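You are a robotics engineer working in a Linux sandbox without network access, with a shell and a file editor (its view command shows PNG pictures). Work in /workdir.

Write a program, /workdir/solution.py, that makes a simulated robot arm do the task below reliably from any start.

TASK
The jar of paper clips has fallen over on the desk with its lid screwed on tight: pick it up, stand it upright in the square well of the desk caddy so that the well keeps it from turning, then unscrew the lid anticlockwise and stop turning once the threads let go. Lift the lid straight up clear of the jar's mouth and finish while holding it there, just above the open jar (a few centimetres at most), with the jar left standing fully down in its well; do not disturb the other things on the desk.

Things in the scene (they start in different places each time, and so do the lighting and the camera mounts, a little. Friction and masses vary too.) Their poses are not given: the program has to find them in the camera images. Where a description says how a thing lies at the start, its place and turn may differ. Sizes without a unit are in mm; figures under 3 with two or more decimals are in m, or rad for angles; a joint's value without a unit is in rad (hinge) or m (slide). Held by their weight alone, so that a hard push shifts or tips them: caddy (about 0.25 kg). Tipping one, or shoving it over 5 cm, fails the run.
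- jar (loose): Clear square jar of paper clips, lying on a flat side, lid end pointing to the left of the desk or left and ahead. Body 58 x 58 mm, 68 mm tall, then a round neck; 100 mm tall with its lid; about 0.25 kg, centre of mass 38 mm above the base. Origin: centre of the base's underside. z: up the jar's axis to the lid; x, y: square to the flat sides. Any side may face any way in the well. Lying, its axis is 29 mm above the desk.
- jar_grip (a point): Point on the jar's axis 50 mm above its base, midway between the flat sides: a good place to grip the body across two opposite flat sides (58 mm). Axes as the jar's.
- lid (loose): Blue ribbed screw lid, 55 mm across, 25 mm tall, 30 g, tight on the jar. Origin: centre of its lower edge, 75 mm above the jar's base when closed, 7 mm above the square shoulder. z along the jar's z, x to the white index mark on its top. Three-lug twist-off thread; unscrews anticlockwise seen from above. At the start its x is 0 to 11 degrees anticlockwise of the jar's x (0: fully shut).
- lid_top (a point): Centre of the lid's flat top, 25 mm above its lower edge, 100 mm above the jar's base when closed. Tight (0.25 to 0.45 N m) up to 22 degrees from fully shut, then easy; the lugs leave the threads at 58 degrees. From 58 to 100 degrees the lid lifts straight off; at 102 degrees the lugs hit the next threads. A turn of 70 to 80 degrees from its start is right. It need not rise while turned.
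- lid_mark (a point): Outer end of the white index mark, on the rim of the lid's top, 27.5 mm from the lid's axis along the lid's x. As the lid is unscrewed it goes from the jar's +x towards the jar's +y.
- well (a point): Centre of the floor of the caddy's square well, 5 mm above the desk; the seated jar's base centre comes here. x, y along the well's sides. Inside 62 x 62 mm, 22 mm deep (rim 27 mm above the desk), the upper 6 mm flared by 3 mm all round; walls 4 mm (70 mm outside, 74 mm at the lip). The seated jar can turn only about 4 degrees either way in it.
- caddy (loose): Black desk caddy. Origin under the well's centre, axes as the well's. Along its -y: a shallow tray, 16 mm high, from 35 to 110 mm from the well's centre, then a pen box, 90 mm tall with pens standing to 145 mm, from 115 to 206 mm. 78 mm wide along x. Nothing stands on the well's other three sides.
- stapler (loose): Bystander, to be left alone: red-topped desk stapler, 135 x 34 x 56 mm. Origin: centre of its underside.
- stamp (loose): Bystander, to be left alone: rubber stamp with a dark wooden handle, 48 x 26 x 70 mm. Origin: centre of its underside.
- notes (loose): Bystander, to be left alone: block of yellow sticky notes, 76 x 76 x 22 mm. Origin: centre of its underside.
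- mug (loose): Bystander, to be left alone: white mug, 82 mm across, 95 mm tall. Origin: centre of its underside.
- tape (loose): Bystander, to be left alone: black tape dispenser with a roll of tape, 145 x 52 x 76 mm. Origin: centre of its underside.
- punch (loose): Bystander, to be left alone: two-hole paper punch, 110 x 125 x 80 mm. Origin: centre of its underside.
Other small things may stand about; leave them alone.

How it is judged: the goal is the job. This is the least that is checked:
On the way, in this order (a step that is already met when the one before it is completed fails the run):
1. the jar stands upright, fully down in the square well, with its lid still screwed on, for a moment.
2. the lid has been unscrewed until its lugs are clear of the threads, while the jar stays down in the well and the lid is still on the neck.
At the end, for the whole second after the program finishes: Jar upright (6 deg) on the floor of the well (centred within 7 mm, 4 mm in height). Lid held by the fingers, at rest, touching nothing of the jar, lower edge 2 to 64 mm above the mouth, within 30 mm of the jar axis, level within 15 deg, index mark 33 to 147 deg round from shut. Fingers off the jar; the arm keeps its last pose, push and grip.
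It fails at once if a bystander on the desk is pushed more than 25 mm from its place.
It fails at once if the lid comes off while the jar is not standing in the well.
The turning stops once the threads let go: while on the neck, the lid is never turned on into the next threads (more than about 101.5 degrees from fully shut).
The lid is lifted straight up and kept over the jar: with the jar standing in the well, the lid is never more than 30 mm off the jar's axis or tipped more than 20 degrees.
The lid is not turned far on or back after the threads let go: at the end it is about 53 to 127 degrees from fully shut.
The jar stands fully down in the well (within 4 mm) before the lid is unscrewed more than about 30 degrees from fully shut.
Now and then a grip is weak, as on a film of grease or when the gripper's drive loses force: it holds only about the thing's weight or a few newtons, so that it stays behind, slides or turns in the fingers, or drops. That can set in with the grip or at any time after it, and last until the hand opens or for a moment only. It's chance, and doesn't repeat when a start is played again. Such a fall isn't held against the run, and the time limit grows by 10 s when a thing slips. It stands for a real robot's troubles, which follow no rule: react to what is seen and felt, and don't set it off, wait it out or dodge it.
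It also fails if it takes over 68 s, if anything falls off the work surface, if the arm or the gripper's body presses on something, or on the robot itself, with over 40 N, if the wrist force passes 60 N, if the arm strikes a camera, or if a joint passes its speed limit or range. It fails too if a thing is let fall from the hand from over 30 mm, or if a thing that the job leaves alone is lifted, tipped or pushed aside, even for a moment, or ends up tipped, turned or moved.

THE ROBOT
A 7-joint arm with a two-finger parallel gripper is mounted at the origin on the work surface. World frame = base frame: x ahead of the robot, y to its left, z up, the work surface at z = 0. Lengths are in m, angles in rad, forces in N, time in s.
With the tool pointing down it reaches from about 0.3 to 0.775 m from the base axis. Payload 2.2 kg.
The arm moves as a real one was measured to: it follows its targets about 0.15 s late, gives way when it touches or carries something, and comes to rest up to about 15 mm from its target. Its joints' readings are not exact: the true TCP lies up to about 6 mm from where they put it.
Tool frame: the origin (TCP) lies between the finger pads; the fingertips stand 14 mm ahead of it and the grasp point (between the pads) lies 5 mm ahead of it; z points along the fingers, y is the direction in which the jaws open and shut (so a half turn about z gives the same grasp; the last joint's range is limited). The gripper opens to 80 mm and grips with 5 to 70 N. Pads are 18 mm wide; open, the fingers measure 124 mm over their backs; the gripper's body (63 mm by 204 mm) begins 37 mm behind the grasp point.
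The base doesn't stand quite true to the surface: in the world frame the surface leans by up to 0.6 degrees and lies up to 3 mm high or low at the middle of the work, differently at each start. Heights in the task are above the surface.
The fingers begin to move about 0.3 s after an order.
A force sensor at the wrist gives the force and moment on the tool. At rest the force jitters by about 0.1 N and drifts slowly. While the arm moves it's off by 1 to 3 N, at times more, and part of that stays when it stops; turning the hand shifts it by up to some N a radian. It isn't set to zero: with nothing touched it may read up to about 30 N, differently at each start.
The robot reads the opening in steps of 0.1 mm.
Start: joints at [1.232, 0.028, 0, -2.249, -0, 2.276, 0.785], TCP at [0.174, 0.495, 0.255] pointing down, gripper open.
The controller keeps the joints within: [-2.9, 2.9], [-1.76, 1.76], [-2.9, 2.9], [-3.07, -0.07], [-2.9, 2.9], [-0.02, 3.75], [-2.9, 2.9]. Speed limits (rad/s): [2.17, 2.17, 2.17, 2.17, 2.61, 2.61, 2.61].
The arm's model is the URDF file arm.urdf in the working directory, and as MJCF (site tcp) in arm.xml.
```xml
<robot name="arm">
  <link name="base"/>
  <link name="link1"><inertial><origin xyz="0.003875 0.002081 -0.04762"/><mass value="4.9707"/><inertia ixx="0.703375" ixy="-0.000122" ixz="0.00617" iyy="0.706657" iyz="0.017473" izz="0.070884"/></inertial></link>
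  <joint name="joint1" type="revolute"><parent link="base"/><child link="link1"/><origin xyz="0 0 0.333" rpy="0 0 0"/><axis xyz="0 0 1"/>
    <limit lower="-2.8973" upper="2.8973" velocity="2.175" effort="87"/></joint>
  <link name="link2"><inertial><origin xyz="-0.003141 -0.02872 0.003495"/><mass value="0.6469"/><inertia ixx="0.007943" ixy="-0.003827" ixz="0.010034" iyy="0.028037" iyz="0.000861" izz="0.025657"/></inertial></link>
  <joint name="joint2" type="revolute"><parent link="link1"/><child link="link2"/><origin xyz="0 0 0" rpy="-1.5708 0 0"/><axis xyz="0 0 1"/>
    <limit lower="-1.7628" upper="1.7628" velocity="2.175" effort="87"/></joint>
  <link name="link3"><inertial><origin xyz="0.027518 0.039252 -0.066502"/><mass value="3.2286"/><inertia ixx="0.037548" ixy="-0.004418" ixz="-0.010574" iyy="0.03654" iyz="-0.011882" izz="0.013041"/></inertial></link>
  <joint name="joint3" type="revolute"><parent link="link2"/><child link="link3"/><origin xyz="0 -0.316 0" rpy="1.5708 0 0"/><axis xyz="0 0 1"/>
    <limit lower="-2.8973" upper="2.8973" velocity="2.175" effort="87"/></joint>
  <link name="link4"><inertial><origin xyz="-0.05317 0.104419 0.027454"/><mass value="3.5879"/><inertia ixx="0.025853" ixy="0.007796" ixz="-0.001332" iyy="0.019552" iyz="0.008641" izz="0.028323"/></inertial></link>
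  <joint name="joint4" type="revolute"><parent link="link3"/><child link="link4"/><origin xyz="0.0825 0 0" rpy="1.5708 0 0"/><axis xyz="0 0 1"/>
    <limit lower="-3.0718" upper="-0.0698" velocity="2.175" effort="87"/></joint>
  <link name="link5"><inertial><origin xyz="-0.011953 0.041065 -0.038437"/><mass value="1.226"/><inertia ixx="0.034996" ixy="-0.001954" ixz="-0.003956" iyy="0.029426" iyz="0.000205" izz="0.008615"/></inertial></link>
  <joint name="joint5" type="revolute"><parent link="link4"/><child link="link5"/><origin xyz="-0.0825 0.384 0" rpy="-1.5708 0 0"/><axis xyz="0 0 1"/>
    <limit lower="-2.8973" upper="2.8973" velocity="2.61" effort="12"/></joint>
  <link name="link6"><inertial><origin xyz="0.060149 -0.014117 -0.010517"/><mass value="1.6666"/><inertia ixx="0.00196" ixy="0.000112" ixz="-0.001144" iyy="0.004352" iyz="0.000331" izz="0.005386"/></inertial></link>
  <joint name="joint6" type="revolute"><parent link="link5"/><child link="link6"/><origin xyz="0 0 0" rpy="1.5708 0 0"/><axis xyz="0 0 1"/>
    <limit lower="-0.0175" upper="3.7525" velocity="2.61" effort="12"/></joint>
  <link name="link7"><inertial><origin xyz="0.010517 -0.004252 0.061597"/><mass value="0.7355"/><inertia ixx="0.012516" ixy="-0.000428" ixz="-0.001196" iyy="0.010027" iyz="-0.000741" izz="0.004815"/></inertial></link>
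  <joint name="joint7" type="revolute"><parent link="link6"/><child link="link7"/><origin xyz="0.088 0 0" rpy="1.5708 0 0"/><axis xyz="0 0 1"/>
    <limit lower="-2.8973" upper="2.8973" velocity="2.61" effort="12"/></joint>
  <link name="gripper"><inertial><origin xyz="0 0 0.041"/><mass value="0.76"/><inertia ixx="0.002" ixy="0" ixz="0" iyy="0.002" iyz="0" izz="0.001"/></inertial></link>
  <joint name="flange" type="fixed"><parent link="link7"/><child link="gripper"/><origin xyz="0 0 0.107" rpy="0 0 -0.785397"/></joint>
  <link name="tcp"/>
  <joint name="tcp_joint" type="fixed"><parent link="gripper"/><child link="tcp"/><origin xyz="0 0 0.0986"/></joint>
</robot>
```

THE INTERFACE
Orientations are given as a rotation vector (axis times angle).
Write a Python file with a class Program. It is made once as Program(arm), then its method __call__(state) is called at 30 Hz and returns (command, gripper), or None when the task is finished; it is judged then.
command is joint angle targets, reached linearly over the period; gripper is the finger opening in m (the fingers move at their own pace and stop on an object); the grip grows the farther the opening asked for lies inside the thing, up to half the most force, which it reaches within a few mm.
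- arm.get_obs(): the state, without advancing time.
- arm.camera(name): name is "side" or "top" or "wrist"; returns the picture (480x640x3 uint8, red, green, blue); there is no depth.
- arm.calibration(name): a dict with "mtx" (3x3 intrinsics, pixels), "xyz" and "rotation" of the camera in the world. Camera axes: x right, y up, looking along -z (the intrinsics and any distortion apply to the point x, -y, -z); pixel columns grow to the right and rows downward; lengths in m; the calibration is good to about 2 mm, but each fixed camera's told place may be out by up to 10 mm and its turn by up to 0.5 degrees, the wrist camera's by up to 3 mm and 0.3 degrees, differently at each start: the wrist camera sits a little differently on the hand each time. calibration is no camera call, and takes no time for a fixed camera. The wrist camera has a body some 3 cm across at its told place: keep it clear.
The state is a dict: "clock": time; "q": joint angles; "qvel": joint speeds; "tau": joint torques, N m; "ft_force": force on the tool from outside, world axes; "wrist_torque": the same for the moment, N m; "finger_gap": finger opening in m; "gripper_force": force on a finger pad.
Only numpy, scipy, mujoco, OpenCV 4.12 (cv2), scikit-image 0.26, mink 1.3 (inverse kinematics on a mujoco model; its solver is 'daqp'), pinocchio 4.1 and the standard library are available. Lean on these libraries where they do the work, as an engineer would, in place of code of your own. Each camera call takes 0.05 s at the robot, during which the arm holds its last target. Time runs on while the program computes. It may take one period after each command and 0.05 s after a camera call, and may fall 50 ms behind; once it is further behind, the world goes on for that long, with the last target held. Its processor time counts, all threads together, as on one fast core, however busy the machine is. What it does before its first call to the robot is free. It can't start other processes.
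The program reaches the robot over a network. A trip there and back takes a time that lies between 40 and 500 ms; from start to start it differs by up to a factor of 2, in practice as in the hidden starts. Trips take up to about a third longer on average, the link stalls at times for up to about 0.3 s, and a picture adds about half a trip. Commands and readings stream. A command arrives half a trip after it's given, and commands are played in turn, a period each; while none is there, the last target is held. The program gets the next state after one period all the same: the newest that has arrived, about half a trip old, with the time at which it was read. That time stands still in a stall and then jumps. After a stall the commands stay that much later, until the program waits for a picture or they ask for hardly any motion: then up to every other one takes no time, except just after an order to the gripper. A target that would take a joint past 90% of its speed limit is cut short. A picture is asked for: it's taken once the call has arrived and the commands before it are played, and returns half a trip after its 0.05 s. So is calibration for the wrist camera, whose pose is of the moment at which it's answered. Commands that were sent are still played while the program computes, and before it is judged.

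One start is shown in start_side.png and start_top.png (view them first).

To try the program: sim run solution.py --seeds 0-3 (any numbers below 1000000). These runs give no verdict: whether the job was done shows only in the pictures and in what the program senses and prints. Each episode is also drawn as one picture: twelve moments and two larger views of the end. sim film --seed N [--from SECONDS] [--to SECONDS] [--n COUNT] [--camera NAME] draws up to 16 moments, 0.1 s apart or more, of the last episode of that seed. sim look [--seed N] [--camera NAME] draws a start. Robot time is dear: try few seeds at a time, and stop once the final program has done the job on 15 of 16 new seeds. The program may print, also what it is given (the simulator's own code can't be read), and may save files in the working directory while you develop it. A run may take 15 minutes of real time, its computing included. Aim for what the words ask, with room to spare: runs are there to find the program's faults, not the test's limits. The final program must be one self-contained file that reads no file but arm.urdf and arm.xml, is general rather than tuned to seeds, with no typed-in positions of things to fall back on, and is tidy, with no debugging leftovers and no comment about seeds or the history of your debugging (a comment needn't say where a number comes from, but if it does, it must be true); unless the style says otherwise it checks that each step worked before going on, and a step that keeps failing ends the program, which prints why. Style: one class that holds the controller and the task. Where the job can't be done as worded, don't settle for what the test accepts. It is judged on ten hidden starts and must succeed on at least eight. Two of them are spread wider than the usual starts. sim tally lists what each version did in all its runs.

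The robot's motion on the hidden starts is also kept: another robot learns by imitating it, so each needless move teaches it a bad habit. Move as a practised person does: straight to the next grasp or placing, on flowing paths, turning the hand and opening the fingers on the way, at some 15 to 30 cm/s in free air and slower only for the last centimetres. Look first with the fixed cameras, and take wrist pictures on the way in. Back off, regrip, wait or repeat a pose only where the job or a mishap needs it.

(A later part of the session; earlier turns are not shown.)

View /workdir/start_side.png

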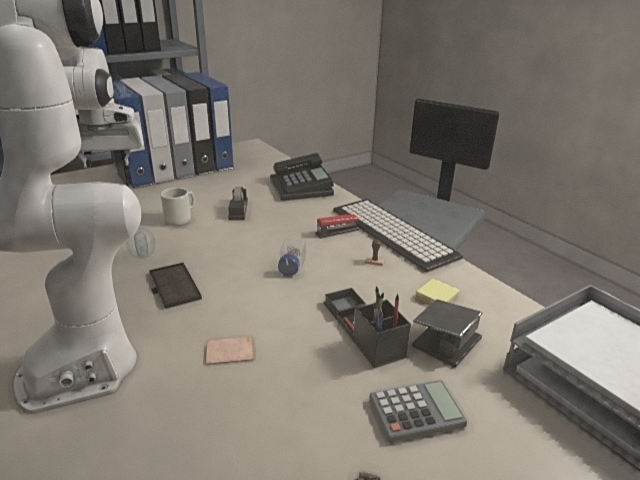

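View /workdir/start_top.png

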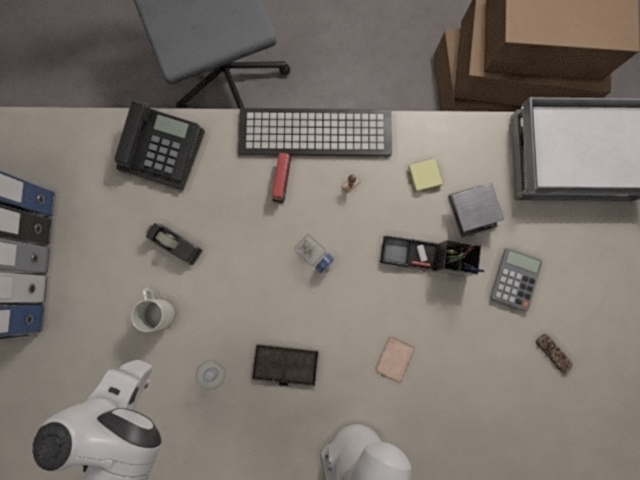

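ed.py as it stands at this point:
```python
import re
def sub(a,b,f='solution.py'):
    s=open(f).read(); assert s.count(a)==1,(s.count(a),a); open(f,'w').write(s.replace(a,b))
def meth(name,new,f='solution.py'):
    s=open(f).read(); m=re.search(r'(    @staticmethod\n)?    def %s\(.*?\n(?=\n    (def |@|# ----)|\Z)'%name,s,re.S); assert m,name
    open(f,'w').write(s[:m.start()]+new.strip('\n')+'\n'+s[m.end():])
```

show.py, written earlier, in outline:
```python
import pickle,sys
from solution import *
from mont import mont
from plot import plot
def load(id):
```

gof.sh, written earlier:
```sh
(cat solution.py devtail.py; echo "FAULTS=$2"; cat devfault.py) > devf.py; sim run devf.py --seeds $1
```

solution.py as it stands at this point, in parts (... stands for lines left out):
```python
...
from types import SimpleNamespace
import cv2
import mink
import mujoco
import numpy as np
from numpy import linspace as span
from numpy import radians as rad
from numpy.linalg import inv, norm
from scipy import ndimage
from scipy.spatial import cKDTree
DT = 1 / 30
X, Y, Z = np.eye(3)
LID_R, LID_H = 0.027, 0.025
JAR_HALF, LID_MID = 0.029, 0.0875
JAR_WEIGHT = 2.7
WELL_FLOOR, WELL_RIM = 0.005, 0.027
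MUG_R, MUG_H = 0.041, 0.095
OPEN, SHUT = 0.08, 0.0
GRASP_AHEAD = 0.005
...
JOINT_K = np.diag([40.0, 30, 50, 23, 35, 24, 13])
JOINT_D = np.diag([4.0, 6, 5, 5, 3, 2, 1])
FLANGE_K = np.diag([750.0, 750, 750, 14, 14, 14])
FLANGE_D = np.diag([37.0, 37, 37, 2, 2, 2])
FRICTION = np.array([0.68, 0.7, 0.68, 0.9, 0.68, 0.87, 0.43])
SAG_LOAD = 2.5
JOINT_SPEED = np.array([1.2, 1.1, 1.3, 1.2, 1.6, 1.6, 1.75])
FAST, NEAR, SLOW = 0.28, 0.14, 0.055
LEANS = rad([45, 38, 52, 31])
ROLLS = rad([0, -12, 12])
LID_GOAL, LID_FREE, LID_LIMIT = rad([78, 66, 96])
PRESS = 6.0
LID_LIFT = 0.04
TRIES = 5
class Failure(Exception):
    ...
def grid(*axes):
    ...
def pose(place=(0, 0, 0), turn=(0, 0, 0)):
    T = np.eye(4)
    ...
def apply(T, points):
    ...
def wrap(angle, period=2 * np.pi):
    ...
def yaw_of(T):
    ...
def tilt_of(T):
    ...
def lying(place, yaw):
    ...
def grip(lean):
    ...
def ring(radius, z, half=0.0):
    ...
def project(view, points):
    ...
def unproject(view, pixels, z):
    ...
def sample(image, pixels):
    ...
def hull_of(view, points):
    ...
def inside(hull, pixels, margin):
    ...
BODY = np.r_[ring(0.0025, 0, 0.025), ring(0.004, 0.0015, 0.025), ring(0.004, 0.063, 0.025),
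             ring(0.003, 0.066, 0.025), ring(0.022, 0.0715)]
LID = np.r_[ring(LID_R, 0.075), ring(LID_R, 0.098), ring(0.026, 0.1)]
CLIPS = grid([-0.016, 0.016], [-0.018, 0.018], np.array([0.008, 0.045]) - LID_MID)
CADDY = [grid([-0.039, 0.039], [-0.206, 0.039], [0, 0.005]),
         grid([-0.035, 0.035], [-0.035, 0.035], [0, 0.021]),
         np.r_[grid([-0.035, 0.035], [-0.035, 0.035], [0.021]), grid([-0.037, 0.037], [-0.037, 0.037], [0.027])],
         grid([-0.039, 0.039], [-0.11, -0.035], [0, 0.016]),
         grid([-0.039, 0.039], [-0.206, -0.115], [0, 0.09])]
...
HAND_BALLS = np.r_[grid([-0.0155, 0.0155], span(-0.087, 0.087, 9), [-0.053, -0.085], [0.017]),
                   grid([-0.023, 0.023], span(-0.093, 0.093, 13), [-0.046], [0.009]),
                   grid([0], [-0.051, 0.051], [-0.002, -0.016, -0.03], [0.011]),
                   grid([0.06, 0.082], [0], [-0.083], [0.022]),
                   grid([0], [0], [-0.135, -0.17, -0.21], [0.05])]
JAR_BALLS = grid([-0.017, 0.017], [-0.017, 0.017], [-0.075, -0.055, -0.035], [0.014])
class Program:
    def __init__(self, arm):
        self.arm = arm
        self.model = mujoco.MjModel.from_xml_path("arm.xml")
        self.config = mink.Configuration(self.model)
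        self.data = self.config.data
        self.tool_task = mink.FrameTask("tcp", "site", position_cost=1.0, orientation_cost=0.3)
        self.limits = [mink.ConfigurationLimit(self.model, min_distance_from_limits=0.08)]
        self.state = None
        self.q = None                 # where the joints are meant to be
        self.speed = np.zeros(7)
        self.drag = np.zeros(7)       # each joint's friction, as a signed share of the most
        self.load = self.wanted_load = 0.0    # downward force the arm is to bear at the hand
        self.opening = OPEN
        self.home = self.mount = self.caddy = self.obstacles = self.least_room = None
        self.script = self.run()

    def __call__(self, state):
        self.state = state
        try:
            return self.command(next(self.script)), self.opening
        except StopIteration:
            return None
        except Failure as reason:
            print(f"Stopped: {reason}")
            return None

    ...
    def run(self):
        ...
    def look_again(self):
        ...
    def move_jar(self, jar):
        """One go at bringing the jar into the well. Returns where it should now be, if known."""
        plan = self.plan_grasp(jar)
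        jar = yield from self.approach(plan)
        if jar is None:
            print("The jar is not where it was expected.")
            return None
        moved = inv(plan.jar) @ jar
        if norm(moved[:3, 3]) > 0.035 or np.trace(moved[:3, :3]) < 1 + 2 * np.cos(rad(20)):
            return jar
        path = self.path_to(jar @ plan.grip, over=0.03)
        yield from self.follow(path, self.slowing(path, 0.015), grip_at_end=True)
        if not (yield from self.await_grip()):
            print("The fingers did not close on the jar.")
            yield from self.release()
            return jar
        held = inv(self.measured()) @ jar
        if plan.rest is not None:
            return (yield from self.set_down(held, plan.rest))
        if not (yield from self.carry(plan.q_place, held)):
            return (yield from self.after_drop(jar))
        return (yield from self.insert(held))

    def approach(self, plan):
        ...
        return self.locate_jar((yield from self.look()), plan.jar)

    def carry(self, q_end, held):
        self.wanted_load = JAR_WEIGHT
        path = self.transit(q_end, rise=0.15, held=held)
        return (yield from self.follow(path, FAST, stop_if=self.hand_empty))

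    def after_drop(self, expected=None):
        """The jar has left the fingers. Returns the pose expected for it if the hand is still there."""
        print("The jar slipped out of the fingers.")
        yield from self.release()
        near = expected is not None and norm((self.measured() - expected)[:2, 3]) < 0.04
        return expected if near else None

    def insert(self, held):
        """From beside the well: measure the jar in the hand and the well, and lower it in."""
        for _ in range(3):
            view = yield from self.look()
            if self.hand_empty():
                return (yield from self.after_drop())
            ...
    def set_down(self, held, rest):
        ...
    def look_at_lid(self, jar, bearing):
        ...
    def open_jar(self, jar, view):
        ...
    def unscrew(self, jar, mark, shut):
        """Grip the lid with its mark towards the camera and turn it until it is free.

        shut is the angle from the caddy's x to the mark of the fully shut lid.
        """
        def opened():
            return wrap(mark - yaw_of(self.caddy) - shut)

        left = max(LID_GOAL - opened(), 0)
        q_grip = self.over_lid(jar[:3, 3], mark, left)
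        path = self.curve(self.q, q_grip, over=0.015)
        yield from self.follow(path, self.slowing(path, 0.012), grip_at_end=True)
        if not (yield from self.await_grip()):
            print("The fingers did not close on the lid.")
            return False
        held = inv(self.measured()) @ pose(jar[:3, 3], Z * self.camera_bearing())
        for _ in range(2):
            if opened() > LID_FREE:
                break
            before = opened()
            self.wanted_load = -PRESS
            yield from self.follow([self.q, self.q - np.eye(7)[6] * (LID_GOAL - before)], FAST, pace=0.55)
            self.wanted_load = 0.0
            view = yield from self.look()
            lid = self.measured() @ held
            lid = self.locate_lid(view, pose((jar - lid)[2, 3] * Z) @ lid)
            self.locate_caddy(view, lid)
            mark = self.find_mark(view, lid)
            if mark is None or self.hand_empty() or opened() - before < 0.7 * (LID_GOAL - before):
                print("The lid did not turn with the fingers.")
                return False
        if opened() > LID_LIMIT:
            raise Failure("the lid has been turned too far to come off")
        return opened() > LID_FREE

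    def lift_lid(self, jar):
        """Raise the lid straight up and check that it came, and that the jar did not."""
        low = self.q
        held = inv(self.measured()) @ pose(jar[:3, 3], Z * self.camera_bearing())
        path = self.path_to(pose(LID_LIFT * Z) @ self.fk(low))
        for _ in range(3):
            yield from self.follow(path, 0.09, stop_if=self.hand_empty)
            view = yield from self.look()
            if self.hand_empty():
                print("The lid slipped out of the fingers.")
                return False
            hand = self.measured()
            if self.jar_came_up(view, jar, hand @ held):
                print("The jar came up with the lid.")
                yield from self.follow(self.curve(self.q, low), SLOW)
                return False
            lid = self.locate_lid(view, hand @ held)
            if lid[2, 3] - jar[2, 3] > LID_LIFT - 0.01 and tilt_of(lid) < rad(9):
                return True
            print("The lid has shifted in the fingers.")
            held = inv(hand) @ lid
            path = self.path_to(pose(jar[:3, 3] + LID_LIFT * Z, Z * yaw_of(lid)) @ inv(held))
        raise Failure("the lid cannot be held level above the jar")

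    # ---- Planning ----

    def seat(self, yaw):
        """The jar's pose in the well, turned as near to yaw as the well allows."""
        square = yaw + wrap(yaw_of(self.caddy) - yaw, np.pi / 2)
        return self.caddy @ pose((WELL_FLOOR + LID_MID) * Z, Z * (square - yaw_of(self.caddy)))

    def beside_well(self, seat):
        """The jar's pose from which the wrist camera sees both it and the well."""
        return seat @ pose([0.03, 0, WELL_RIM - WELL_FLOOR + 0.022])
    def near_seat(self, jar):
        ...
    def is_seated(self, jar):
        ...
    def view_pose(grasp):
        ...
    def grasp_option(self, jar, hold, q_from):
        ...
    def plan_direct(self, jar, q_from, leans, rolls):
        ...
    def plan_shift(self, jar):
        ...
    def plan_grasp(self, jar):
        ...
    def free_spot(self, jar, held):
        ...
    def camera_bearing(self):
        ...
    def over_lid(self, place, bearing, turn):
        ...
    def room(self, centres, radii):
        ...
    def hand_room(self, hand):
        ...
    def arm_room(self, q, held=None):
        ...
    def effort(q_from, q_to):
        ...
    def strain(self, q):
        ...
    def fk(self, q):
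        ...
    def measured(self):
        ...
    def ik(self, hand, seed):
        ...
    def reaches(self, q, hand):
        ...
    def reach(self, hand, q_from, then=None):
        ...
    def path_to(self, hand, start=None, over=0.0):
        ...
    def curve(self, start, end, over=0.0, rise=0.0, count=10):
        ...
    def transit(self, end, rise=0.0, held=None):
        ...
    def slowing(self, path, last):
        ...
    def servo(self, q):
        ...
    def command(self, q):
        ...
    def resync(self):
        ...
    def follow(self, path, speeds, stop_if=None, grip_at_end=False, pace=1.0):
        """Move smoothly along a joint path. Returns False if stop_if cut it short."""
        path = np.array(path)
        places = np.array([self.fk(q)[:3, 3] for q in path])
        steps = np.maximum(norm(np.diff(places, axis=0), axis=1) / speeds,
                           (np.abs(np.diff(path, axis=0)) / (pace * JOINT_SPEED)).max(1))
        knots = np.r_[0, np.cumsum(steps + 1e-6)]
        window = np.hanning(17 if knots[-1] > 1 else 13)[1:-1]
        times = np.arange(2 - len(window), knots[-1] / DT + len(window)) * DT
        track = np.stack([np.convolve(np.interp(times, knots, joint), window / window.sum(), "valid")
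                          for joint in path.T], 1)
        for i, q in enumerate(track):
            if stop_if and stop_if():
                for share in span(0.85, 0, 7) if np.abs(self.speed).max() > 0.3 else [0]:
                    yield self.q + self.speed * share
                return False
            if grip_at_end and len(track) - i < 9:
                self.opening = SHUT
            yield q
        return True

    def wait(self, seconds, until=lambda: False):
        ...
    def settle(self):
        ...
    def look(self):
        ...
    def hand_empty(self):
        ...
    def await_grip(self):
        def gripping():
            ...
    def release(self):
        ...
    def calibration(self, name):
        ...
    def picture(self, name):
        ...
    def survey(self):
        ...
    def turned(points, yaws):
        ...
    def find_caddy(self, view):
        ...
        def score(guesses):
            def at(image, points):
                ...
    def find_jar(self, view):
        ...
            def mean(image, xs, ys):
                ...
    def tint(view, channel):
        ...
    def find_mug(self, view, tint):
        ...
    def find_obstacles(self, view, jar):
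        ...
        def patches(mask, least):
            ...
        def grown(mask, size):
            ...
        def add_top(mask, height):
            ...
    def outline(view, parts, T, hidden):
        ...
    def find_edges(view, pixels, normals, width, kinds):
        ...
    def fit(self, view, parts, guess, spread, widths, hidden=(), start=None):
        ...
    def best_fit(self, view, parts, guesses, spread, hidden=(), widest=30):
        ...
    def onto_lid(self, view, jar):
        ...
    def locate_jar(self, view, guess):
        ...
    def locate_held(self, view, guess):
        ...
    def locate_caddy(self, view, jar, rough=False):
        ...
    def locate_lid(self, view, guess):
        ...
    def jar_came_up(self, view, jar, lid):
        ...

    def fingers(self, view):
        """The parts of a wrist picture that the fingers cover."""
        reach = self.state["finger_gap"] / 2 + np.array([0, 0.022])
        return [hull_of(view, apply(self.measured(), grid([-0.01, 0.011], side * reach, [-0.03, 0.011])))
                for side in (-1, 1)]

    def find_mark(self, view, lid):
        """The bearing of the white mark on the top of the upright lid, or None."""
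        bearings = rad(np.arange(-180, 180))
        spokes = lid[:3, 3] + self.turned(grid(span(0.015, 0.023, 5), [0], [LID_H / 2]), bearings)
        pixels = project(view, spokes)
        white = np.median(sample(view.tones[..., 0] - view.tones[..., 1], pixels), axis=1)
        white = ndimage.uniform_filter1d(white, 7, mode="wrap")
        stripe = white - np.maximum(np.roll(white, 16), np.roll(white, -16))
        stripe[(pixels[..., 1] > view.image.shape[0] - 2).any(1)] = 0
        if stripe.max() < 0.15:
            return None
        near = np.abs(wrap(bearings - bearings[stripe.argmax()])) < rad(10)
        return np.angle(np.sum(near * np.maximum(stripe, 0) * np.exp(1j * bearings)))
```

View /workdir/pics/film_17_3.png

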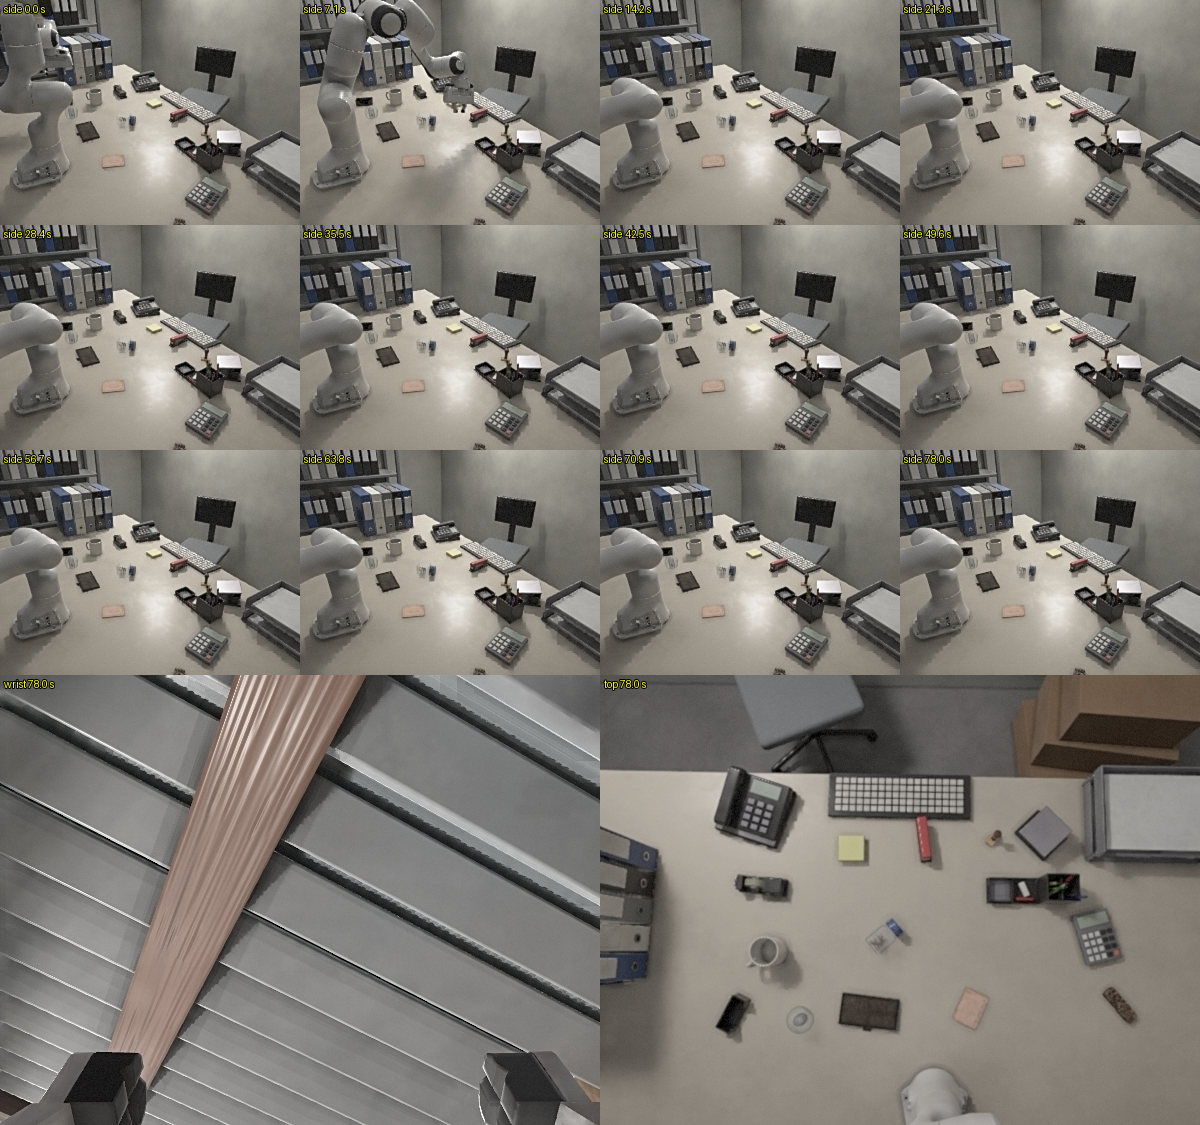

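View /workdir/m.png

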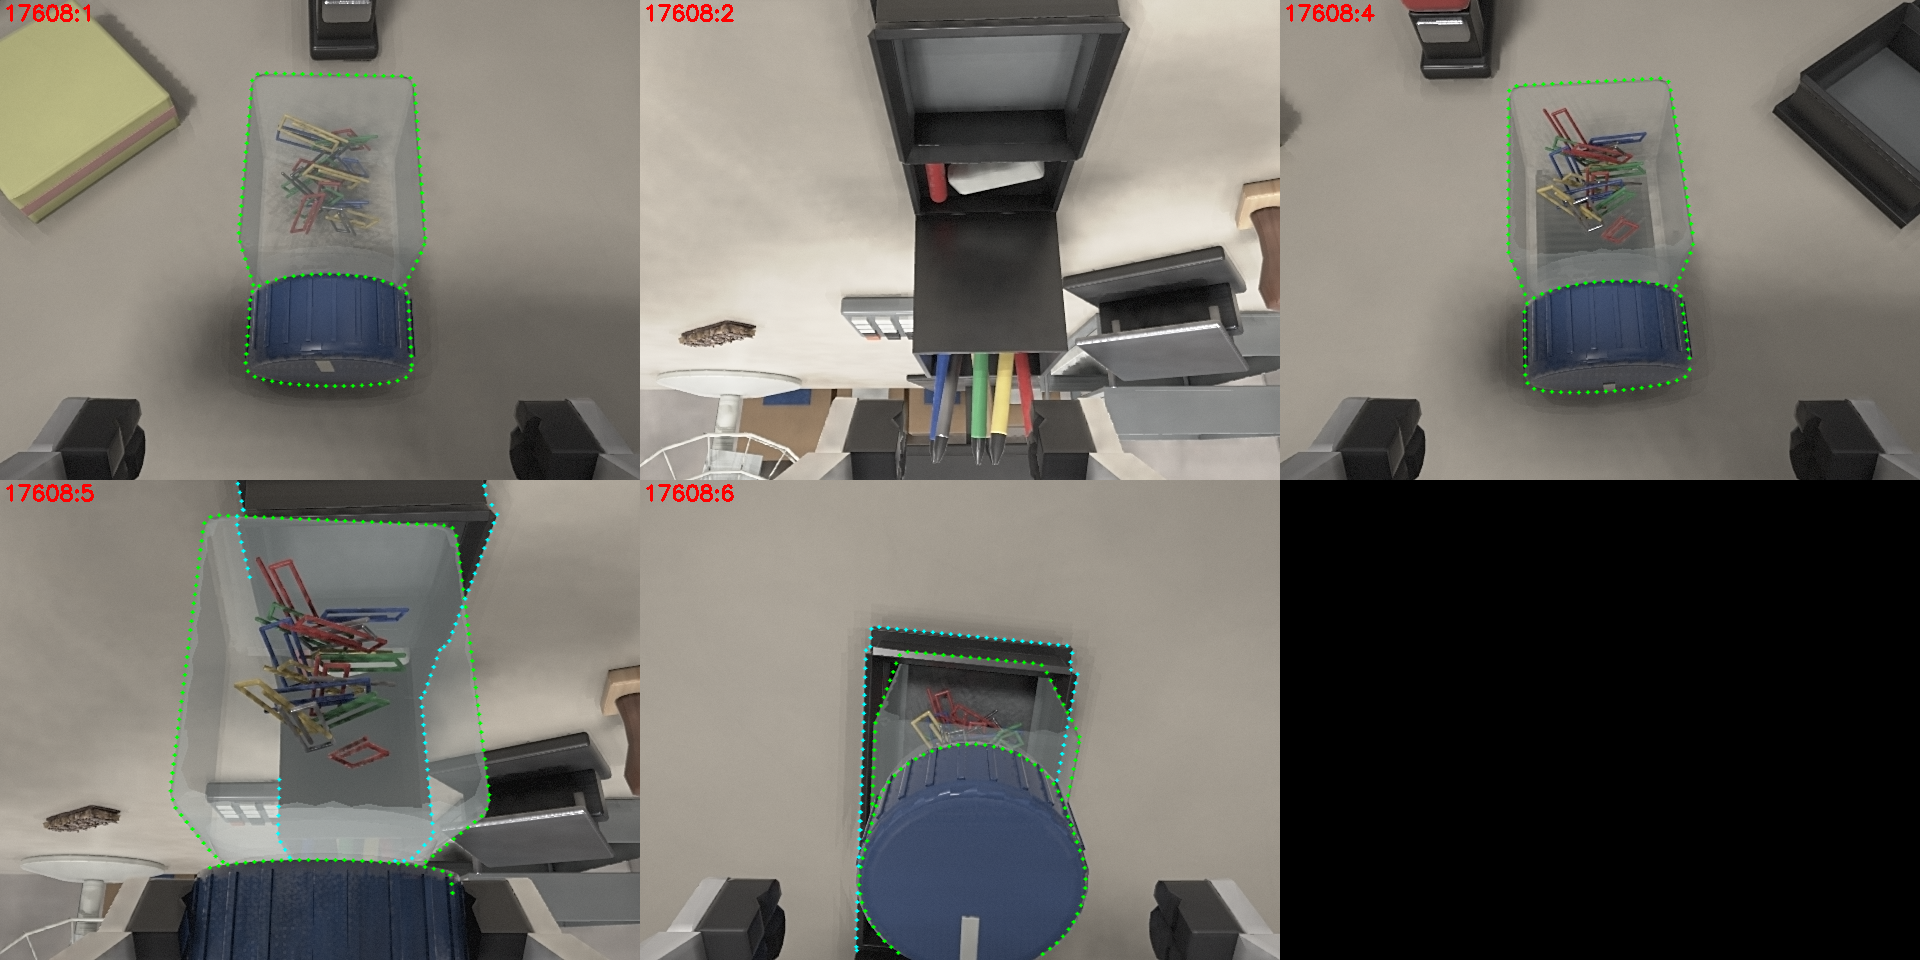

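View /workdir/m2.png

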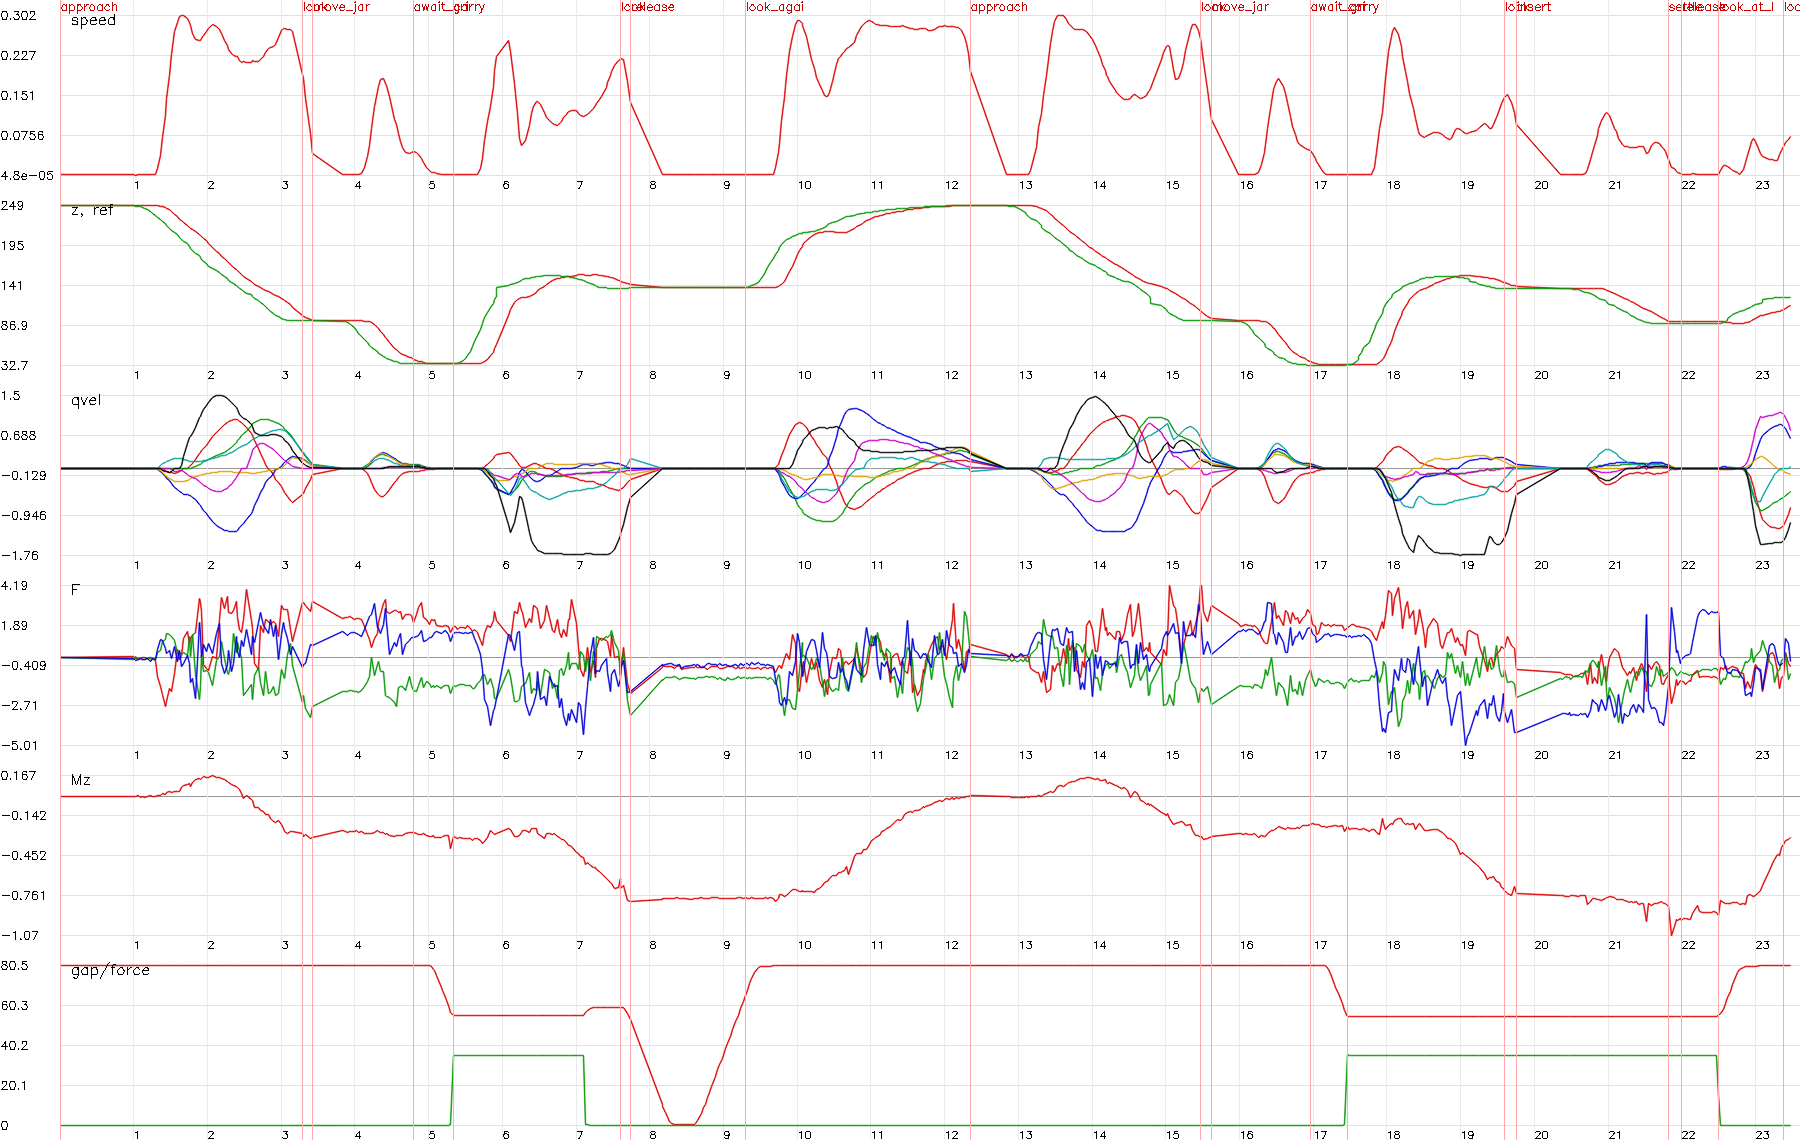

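```bash
cd /workdir && python - <<'E'
from ed import *
sub("""                for share in span(0.85, 0, 7) if np.abs(self.speed).max() > 0.3 else [0]:
                    yield self.q + self.speed * share
""","""                step = self.speed * DT
                for share in span(0.85, 0, 7) if np.abs(self.speed).max() > 0.3 else [0]:
                    yield self.q + share * step
""")
meth('after_drop','''
    def after_drop(self, expected=None):
        """The jar has left the fingers. Returns the pose expected for it if the hand is still near."""
        print("The jar slipped out of the fingers.")
        self.opening, self.wanted_load = OPEN, 0.0
        near = expected is not None and norm((self.fk(self.q) - expected)[:2, 3]) < 0.1
        return expected if near else None
''')
s=open('solution.py').read()
import re
s=re.sub(r"\(yield from (self\.after_drop\(\w*\))\)",r"\1",s); open('solution.py','w').write(s)
sub("""        path = self.path_to(jar @ plan.grip, over=0.03)
""","""        yield from self.wait(1.0, lambda: self.state["finger_gap"] > 0.075)
        path = self.path_to(jar @ plan.grip, over=0.03)
""")
meth('find_mark','''
    def find_mark(self, view, lid):
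        """The bearing of the white mark on the top of the upright lid, or None."""
        bearings = rad(np.arange(-180, 180))
        spokes = lid[:3, 3] + self.turned(grid(span(0.013, 0.023, 6), [0], [LID_H / 2]), bearings)
        pixels = project(view, spokes)
        white = sample(view.tones[..., 0] - view.tones[..., 1], pixels)
        white = ndimage.uniform_filter1d(white, 7, axis=0, mode="wrap")
        stripe = white - np.maximum(np.roll(white, 18, 0), np.roll(white, -18, 0))
        in_picture = pixels[..., 1] < view.image.shape[0] - 2
        stripe = np.ma.median(np.ma.array(stripe, mask=~in_picture), axis=1).filled(0) * (in_picture.sum(1) > 1)
        if stripe.max() < 0.15:
            return None
        near = np.abs(wrap(bearings - bearings[stripe.argmax()])) < rad(10)
        return np.angle(np.sum(near * np.maximum(stripe, 0) * np.exp(1j * bearings)))
''')
meth('lift_lid','''
    def lift_lid(self, jar):
        """Raise the lid straight up and check that it came, firmly held, and that the jar did not."""
        low = self.q
        held = inv(self.measured()) @ pose(jar[:3, 3], Z * self.camera_bearing())
        path = self.path_to(pose(LID_LIFT * Z) @ self.fk(low))
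        for _ in range(2):
            yield from self.follow(path, 0.09, stop_if=self.hand_empty)
            view = yield from self.look()
            if self.hand_empty():
                print("The lid slipped out of the fingers.")
                return False
            hand = self.measured()
            if self.jar_came_up(view, jar, hand @ held):
                print("The jar came up with the lid.")
                break
            lid = self.locate_lid(view, hand @ held)
            if lid[2, 3] - jar[2, 3] > LID_LIFT - 0.01 and tilt_of(lid) < rad(9):
                if self.gripping():
                    return True
                print("The grip on the lid has gone weak.")
                break
            print("The lid has shifted in the fingers.")
            held = inv(hand) @ lid
            path = self.path_to(pose(jar[:3, 3] + LID_LIFT * Z, Z * yaw_of(lid)) @ inv(held))
        back = pose(jar[:3, 3], Z * yaw_of(self.measured() @ held)) @ inv(held)
        yield from self.follow(self.path_to(back), SLOW)
        return False
''')
sub("""        low = self.q
        held = inv(self.measured()) @ pose(jar[:3, 3], Z * self.camera_bearing())
        path = self.path_to(pose(LID_LIFT * Z) @ self.fk(low))
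""","""        place = np.r_[self.fk(self.q)[:2, 3], jar[2, 3]]
        held = inv(self.measured()) @ pose(jar[:3, 3], Z * self.camera_bearing())
        path = self.path_to(pose(LID_LIFT * Z) @ self.fk(self.q))
""".replace("        place = np.r_[self.fk(self.q)[:2, 3], jar[2, 3]]\n",""))
meth('await_grip','''
    def gripping(self):
        return not self.hand_empty() and self.state["finger_gap"] < 0.062 and self.state["gripper_force"] > 15

    def await_grip(self):
        yield from self.wait(1.5, lambda: self.gripping() or self.hand_empty())
        return self.gripping()
''')
E
cat > t12.py <<'E'
from show import *
P=Program(None)
for id in sys.argv[1:]:
    L,V,F=load(id); out=[]
    for k,v in enumerate(V):
        fs=[f for f in F if f['pic']==k and not f['caddy'] and (f['n']==2 or f['lid'])]
        if fs and tilt_of(P.fk(v.st['q']))>3:
            m=P.find_mark(v,fs[0]['T']); out.append(None if m is None else round(float(np.degrees(wrap(m-yaw_of([f for f in F if f['caddy']][-1]['T'])))),1))
    print(id,out)
E
python t12.py 17608 6333 4485 10491 6961 70b 3102 2021; grep -n "after_drop" solution.py
```

```text
17608 [-86.8]
6333 [91.3]
4485 [None, 93.3, 169.6]
10491 [107.9, 165.6, 164.6]
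6961 [98.0, 166.3, 166.6]
70b [89.2, 167.3, 169.0]
3102 [92.8, 166.6, 167.3]
2021 [94.7, 167.2, 168.4]
221:            return self.after_drop(jar)
235:    def after_drop(self, expected=None):
247:                return self.after_drop()
288:            return self.after_drop(rest)
```

```bash
cd /workdir && python - <<'E'
from ed import *
meth('after_drop','''
    def after_drop(self, expected=None):
        """The jar has left the fingers. Returns the pose expected for it, if that is where it left them."""
        print("The jar slipped out of the fingers.")
        self.opening, self.wanted_load = OPEN, 0.0
        near = expected is not None and norm((self.fk(self.q_last_held) - expected)[:3, 3]) < 0.04
        return expected if near else None
''')
sub("""        self.state = state
        try:""","""        self.state = state
        if state["finger_gap"] > 0.05:
            self.q_last_held = state["q"]
        try:""")
sub("""        self.state = None
""","""        self.state = self.q_last_held = None
""")
E
sh gof.sh 3 "[('carry.follow',0,0.8,0.002),('unscrew.follow',0.5,2.2,0.002),('lift_lid.follow',0,0.8,0.002)]"; sh gof.sh 17 "[('carry.follow',1.2,1.7,0.004)]"
```

```text
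seed 3: ran (34.49 s, 1.47 s of it while the program computed)
  peaks (forces smoothed over 0.04 s; joint_speed as a share of its limit): {'wrist_N': 26.83, 'joint_speed': 0.69}
  printed:
    plan [469.4 117.7  29. ] lean 45 roll 0 room 100 
    4.0 pic1 err [ 0.2 -0.3  0.1] v 0.003
         jar   q 0.67 [469.9 119.2  26.3] tilt 88.5 yaw 144.7 inhand [-26.2   1.2  67.5] lean 46.7 skew 3.6
    5.6 grip True 54.9 mm 35 N err [0.3 0.4 0.1]
    5.6 FAULT ('carry.follow', 0, 0.8, 0.002)
    The jar slipped out of the fingers.
    plan [470.8 116.3  29. ] lean 45 roll 0 room 98 
    14.0 pic3 err [ 0.2 -0.3  0.2] v 0.002
         jar   q 0.64 [471.5 117.9  26.1] tilt 88.6 yaw 129.2 inhand [-26.4   1.4  67.6] lean 46.5 skew 3.8
    15.5 grip True 54.9 mm 35 N err [0.6 0.4 0.3]
    17.9 pic4 err [ 0.7 -1.  -0.4] v 0.001
         jar   q 0.77 [ 582.7 -172.8  134. ] tilt 0.5 yaw 92.3 inhand [0.6 0.1 2.4] lean 45.8 skew 0.2
         caddy q 0.69 [ 592.1 -186.9   -0.4] tilt 0.4 yaw 2.0 
    21.3 pic5 err [ 1.9  0.1 -1.8] v 0.002
         jar   q 0.57 [ 592.3 -187.9   92.4] tilt 1.2 yaw 98.4 inhand [-1.6 -1.7 31. ] lean 88.9 skew -0.9
         caddy q 0.84 [ 592.3 -190.5    1.5] tilt 0.5 yaw 2.1 
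         mark 93.6
    22.8 grip True 54.8 mm 35 N err [ 0.6 -0.4  0.1]
    23.2 FAULT ('unscrew.follow', 0.5, 2.2, 0.002)
    25.1 pic6 err [ 0.6 -0.3 -6.2] v 0.041
         lid   q 0.46 [ 592.  -187.9   94.1] tilt 1.3 yaw 169.8 inhand [ 0.9  0.2 -8. ] lean 88.9 skew -0.0
         lid   q 0.46 [ 592.  -187.9   94.1] tilt 1.3 yaw 169.8 inhand [ 0.9  0.2 -8. ] lean 88.9 skew -0.0
         caddy q 0.58 [ 594.8 -191.9    0.7] tilt 0.9 yaw 3.4 
         mark 162.2
    26.0 FAULT ('lift_lid.follow', 0, 0.8, 0.002)
    26.5 pic7 err [ 0.8 -0.2 -2.5] v 0.001
         body  q 0.66 [ 591.  -189.9   93.6] tilt 1.6 yaw 93.3 inhand [ 2.1 -2.1 30.1] lean 87.9 skew 0.9
         body  q 0.20 [ 592.4 -189.9  130. ] tilt 1.3 yaw 98.0 inhand [ 1.  -1.6 -6.4] lean 88.3 skew 0.6
         lid   q 0.18 [ 589.9 -189.2  128.7] tilt 0.7 yaw 169.9 inhand [ 3.6 -1.4 -5.1] lean 89.6 skew 0.3
         lid   q 0.36 [ 590.4 -189.2  121.4] tilt 1.0 yaw 169.9 inhand [ 3.  -1.4  2.2] lean 88.9 skew 1.1
    The lid has shifted in the fingers.
    27.4 pic8 err [ 0.6 -0.1 -2.4] v 0.001
         body  q 0.62 [ 591.5 -189.8   93.4] tilt 1.4 yaw 92.7 inhand [ 4.1 -4.  38.7] lean 88.0 skew 1.7
         body  q 0.15 [ 593.3 -188.   130. ] tilt 1.2 yaw 98.3 inhand [ 2.6 -1.3  2.2] lean 88.6 skew 1.0
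         lid   q 0.02 [ 593.  -188.2  130.1] tilt 0.1 yaw 169.8 inhand [ 2.8 -1.6  2.1] lean 88.9 skew 1.1
         lid   q 0.09 [ 591.2 -190.4  113. ] tilt 0.3 yaw 169.8 inhand [ 4.2 -4.4 19.1] lean 88.6 skew 1.3
    The grip on the lid has gone weak.
    31.1 pic9 err [ 2.2 -0.2 -2.1] v 0.003
         jar   q 0.45 [ 595.  -189.7   95.6] tilt 1.2 yaw 92.2 inhand [-1.8  0.2 27.7] lean 88.5 skew 0.2
         caddy q 0.82 [ 594.3 -191.     0.6] tilt 0.6 yaw 0.9 
         mark -169.1
    33.0 grip True 58.6 mm 24 N err [-0.2 -0.8  0. ]
    Stopped: the lid has been turned too far to come off
    id 6333
seed 3 drawn, picture: /workdir/pics/film_19_3.png
1 run
seed 17: ran (32.19 s, 1.26 s of it while the program computed)
  peaks (forces smoothed over 0.04 s; joint_speed as a share of its limit): {'wrist_N': 7.75, 'joint_speed': 0.68}
  printed:
    plan [552.7 187.2  29. ] lean 45 roll 0 room 74 
    3.8 pic1 err [1.1 1.  0.1] v 0.002
         jar   q 0.67 [562.5 181.7  34.3] tilt 89.7 yaw -58.8 inhand [-13.8   0.6  68.7] lean 45.6 skew -1.0
    5.3 grip True 55.2 mm 35 N err [0.7 0.4 0.5]
    6.5 FAULT ('carry.follow', 1.2, 1.7, 0.004)
    8.1 pic2 err [ 2.4 -1.5  1.5] v 0.001
    The jar slipped out of the fingers.
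    plan [515.  115.6  29. ] lean 45 roll 0 room 51 
    15.0 pic4 err [1.6 0.1 0.3] v 0.001
         jar   q 0.72 [524.  111.7  32.5] tilt 89.6 yaw -22.2 inhand [-17.   -0.   68.3] lean 45.8 skew -2.1
    16.5 grip True 54.8 mm 35 N err [0.9 0.4 0.2]
    19.1 pic5 err [0.7 0.5 0.5] v 0.003
         jar   q 0.80 [524.5 -29.9 136.2] tilt 1.0 yaw 90.4 inhand [-0.3 -2.   1.4] lean 45.5 skew -0.5
         caddy q 0.58 [540.4 -61.8  -0.9] tilt 0.2 yaw 5.2 
    22.8 pic6 err [ 0.9 -0.1 -0.4] v 0.020
         jar   q 0.59 [541.9 -62.6  95.3] tilt 0.9 yaw 94.4 inhand [-0.5  0.4 28.9] lean 89.0 skew 0.4
         caddy q 0.86 [540.9 -64.9   3.2] tilt 0.6 yaw 4.7 
         mark -86.4
    25.8 grip True 54.8 mm 35 N err [ 0.  -0.7 -0. ]
    28.0 pic7 err [ 0.3 -2.4 -0.3] v 0.008
         lid   q 0.17 [540.7 -64.7  95.6] tilt 0.5 yaw -7.9 inhand [-1.5 -0.  -0.6] lean 89.6 skew 0.1
         lid   q 0.51 [544.8 -64.7  85.4] tilt 17.5 yaw -7.8 inhand [ 2.6 -0.7  9.6] lean 72.5 skew -0.3
         caddy q 0.56 [544.3 -65.8  -2.4] tilt 1.1 yaw 2.7 
         mark -10.8
    29.6 pic8 err [ 1.3 -0.8 -1.7] v 0.001
         body  q 0.60 [546.7 -66.   95.6] tilt 0.7 yaw 93.9 inhand [ 3.1 -0.5 37.8] lean 88.8 skew 1.0
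         body  q 0.31 [539.4 -62.1 133.7] tilt 1.0 yaw 93.8 inhand [-4.5 -3.1 -0.4] lean 88.5 skew 1.1
         lid   q 0.16 [545.9 -64.6 133.1] tilt 0.6 yaw -7.1 inhand [ 2.2 -1.4  0.3] lean 89.3 skew 0.5
         lid   q 0.41 [546.1 -65.4 123.8] tilt 17.8 yaw -7.0 inhand [ 2.5 -0.7  9.6] lean 72.3 skew -0.1
    The lid has shifted in the fingers.
    30.7 pic9 err [ 0.4 -0.2 -0.6] v 0.006
         body  q 0.32 [544.3 -66.1  95. ] tilt 0.6 yaw 93.6 inhand [16.9  2.4 46.7] lean 72.9 skew 0.3
         body  q 0.16 [541.3 -62.4 134.8] tilt 0.9 yaw 94.1 inhand [ 1.5 -1.   9.8] lean 73.1 skew 0.4
         lid   q 0.36 [542.5 -63.  134.5] tilt 0.9 yaw -6.7 inhand [ 2.8 -0.5  9.7] lean 73.3 skew 0.2
         lid   q 0.36 [542.5 -63.  134.5] tilt 0.9 yaw -6.7 inhand [ 2.8 -0.5  9.7] lean 73.3 skew 0.2
    The lid is off and held above the jar.
    id 17608
seed 17 drawn, picture: /workdir/pics/film_20_17.png
1 run
```

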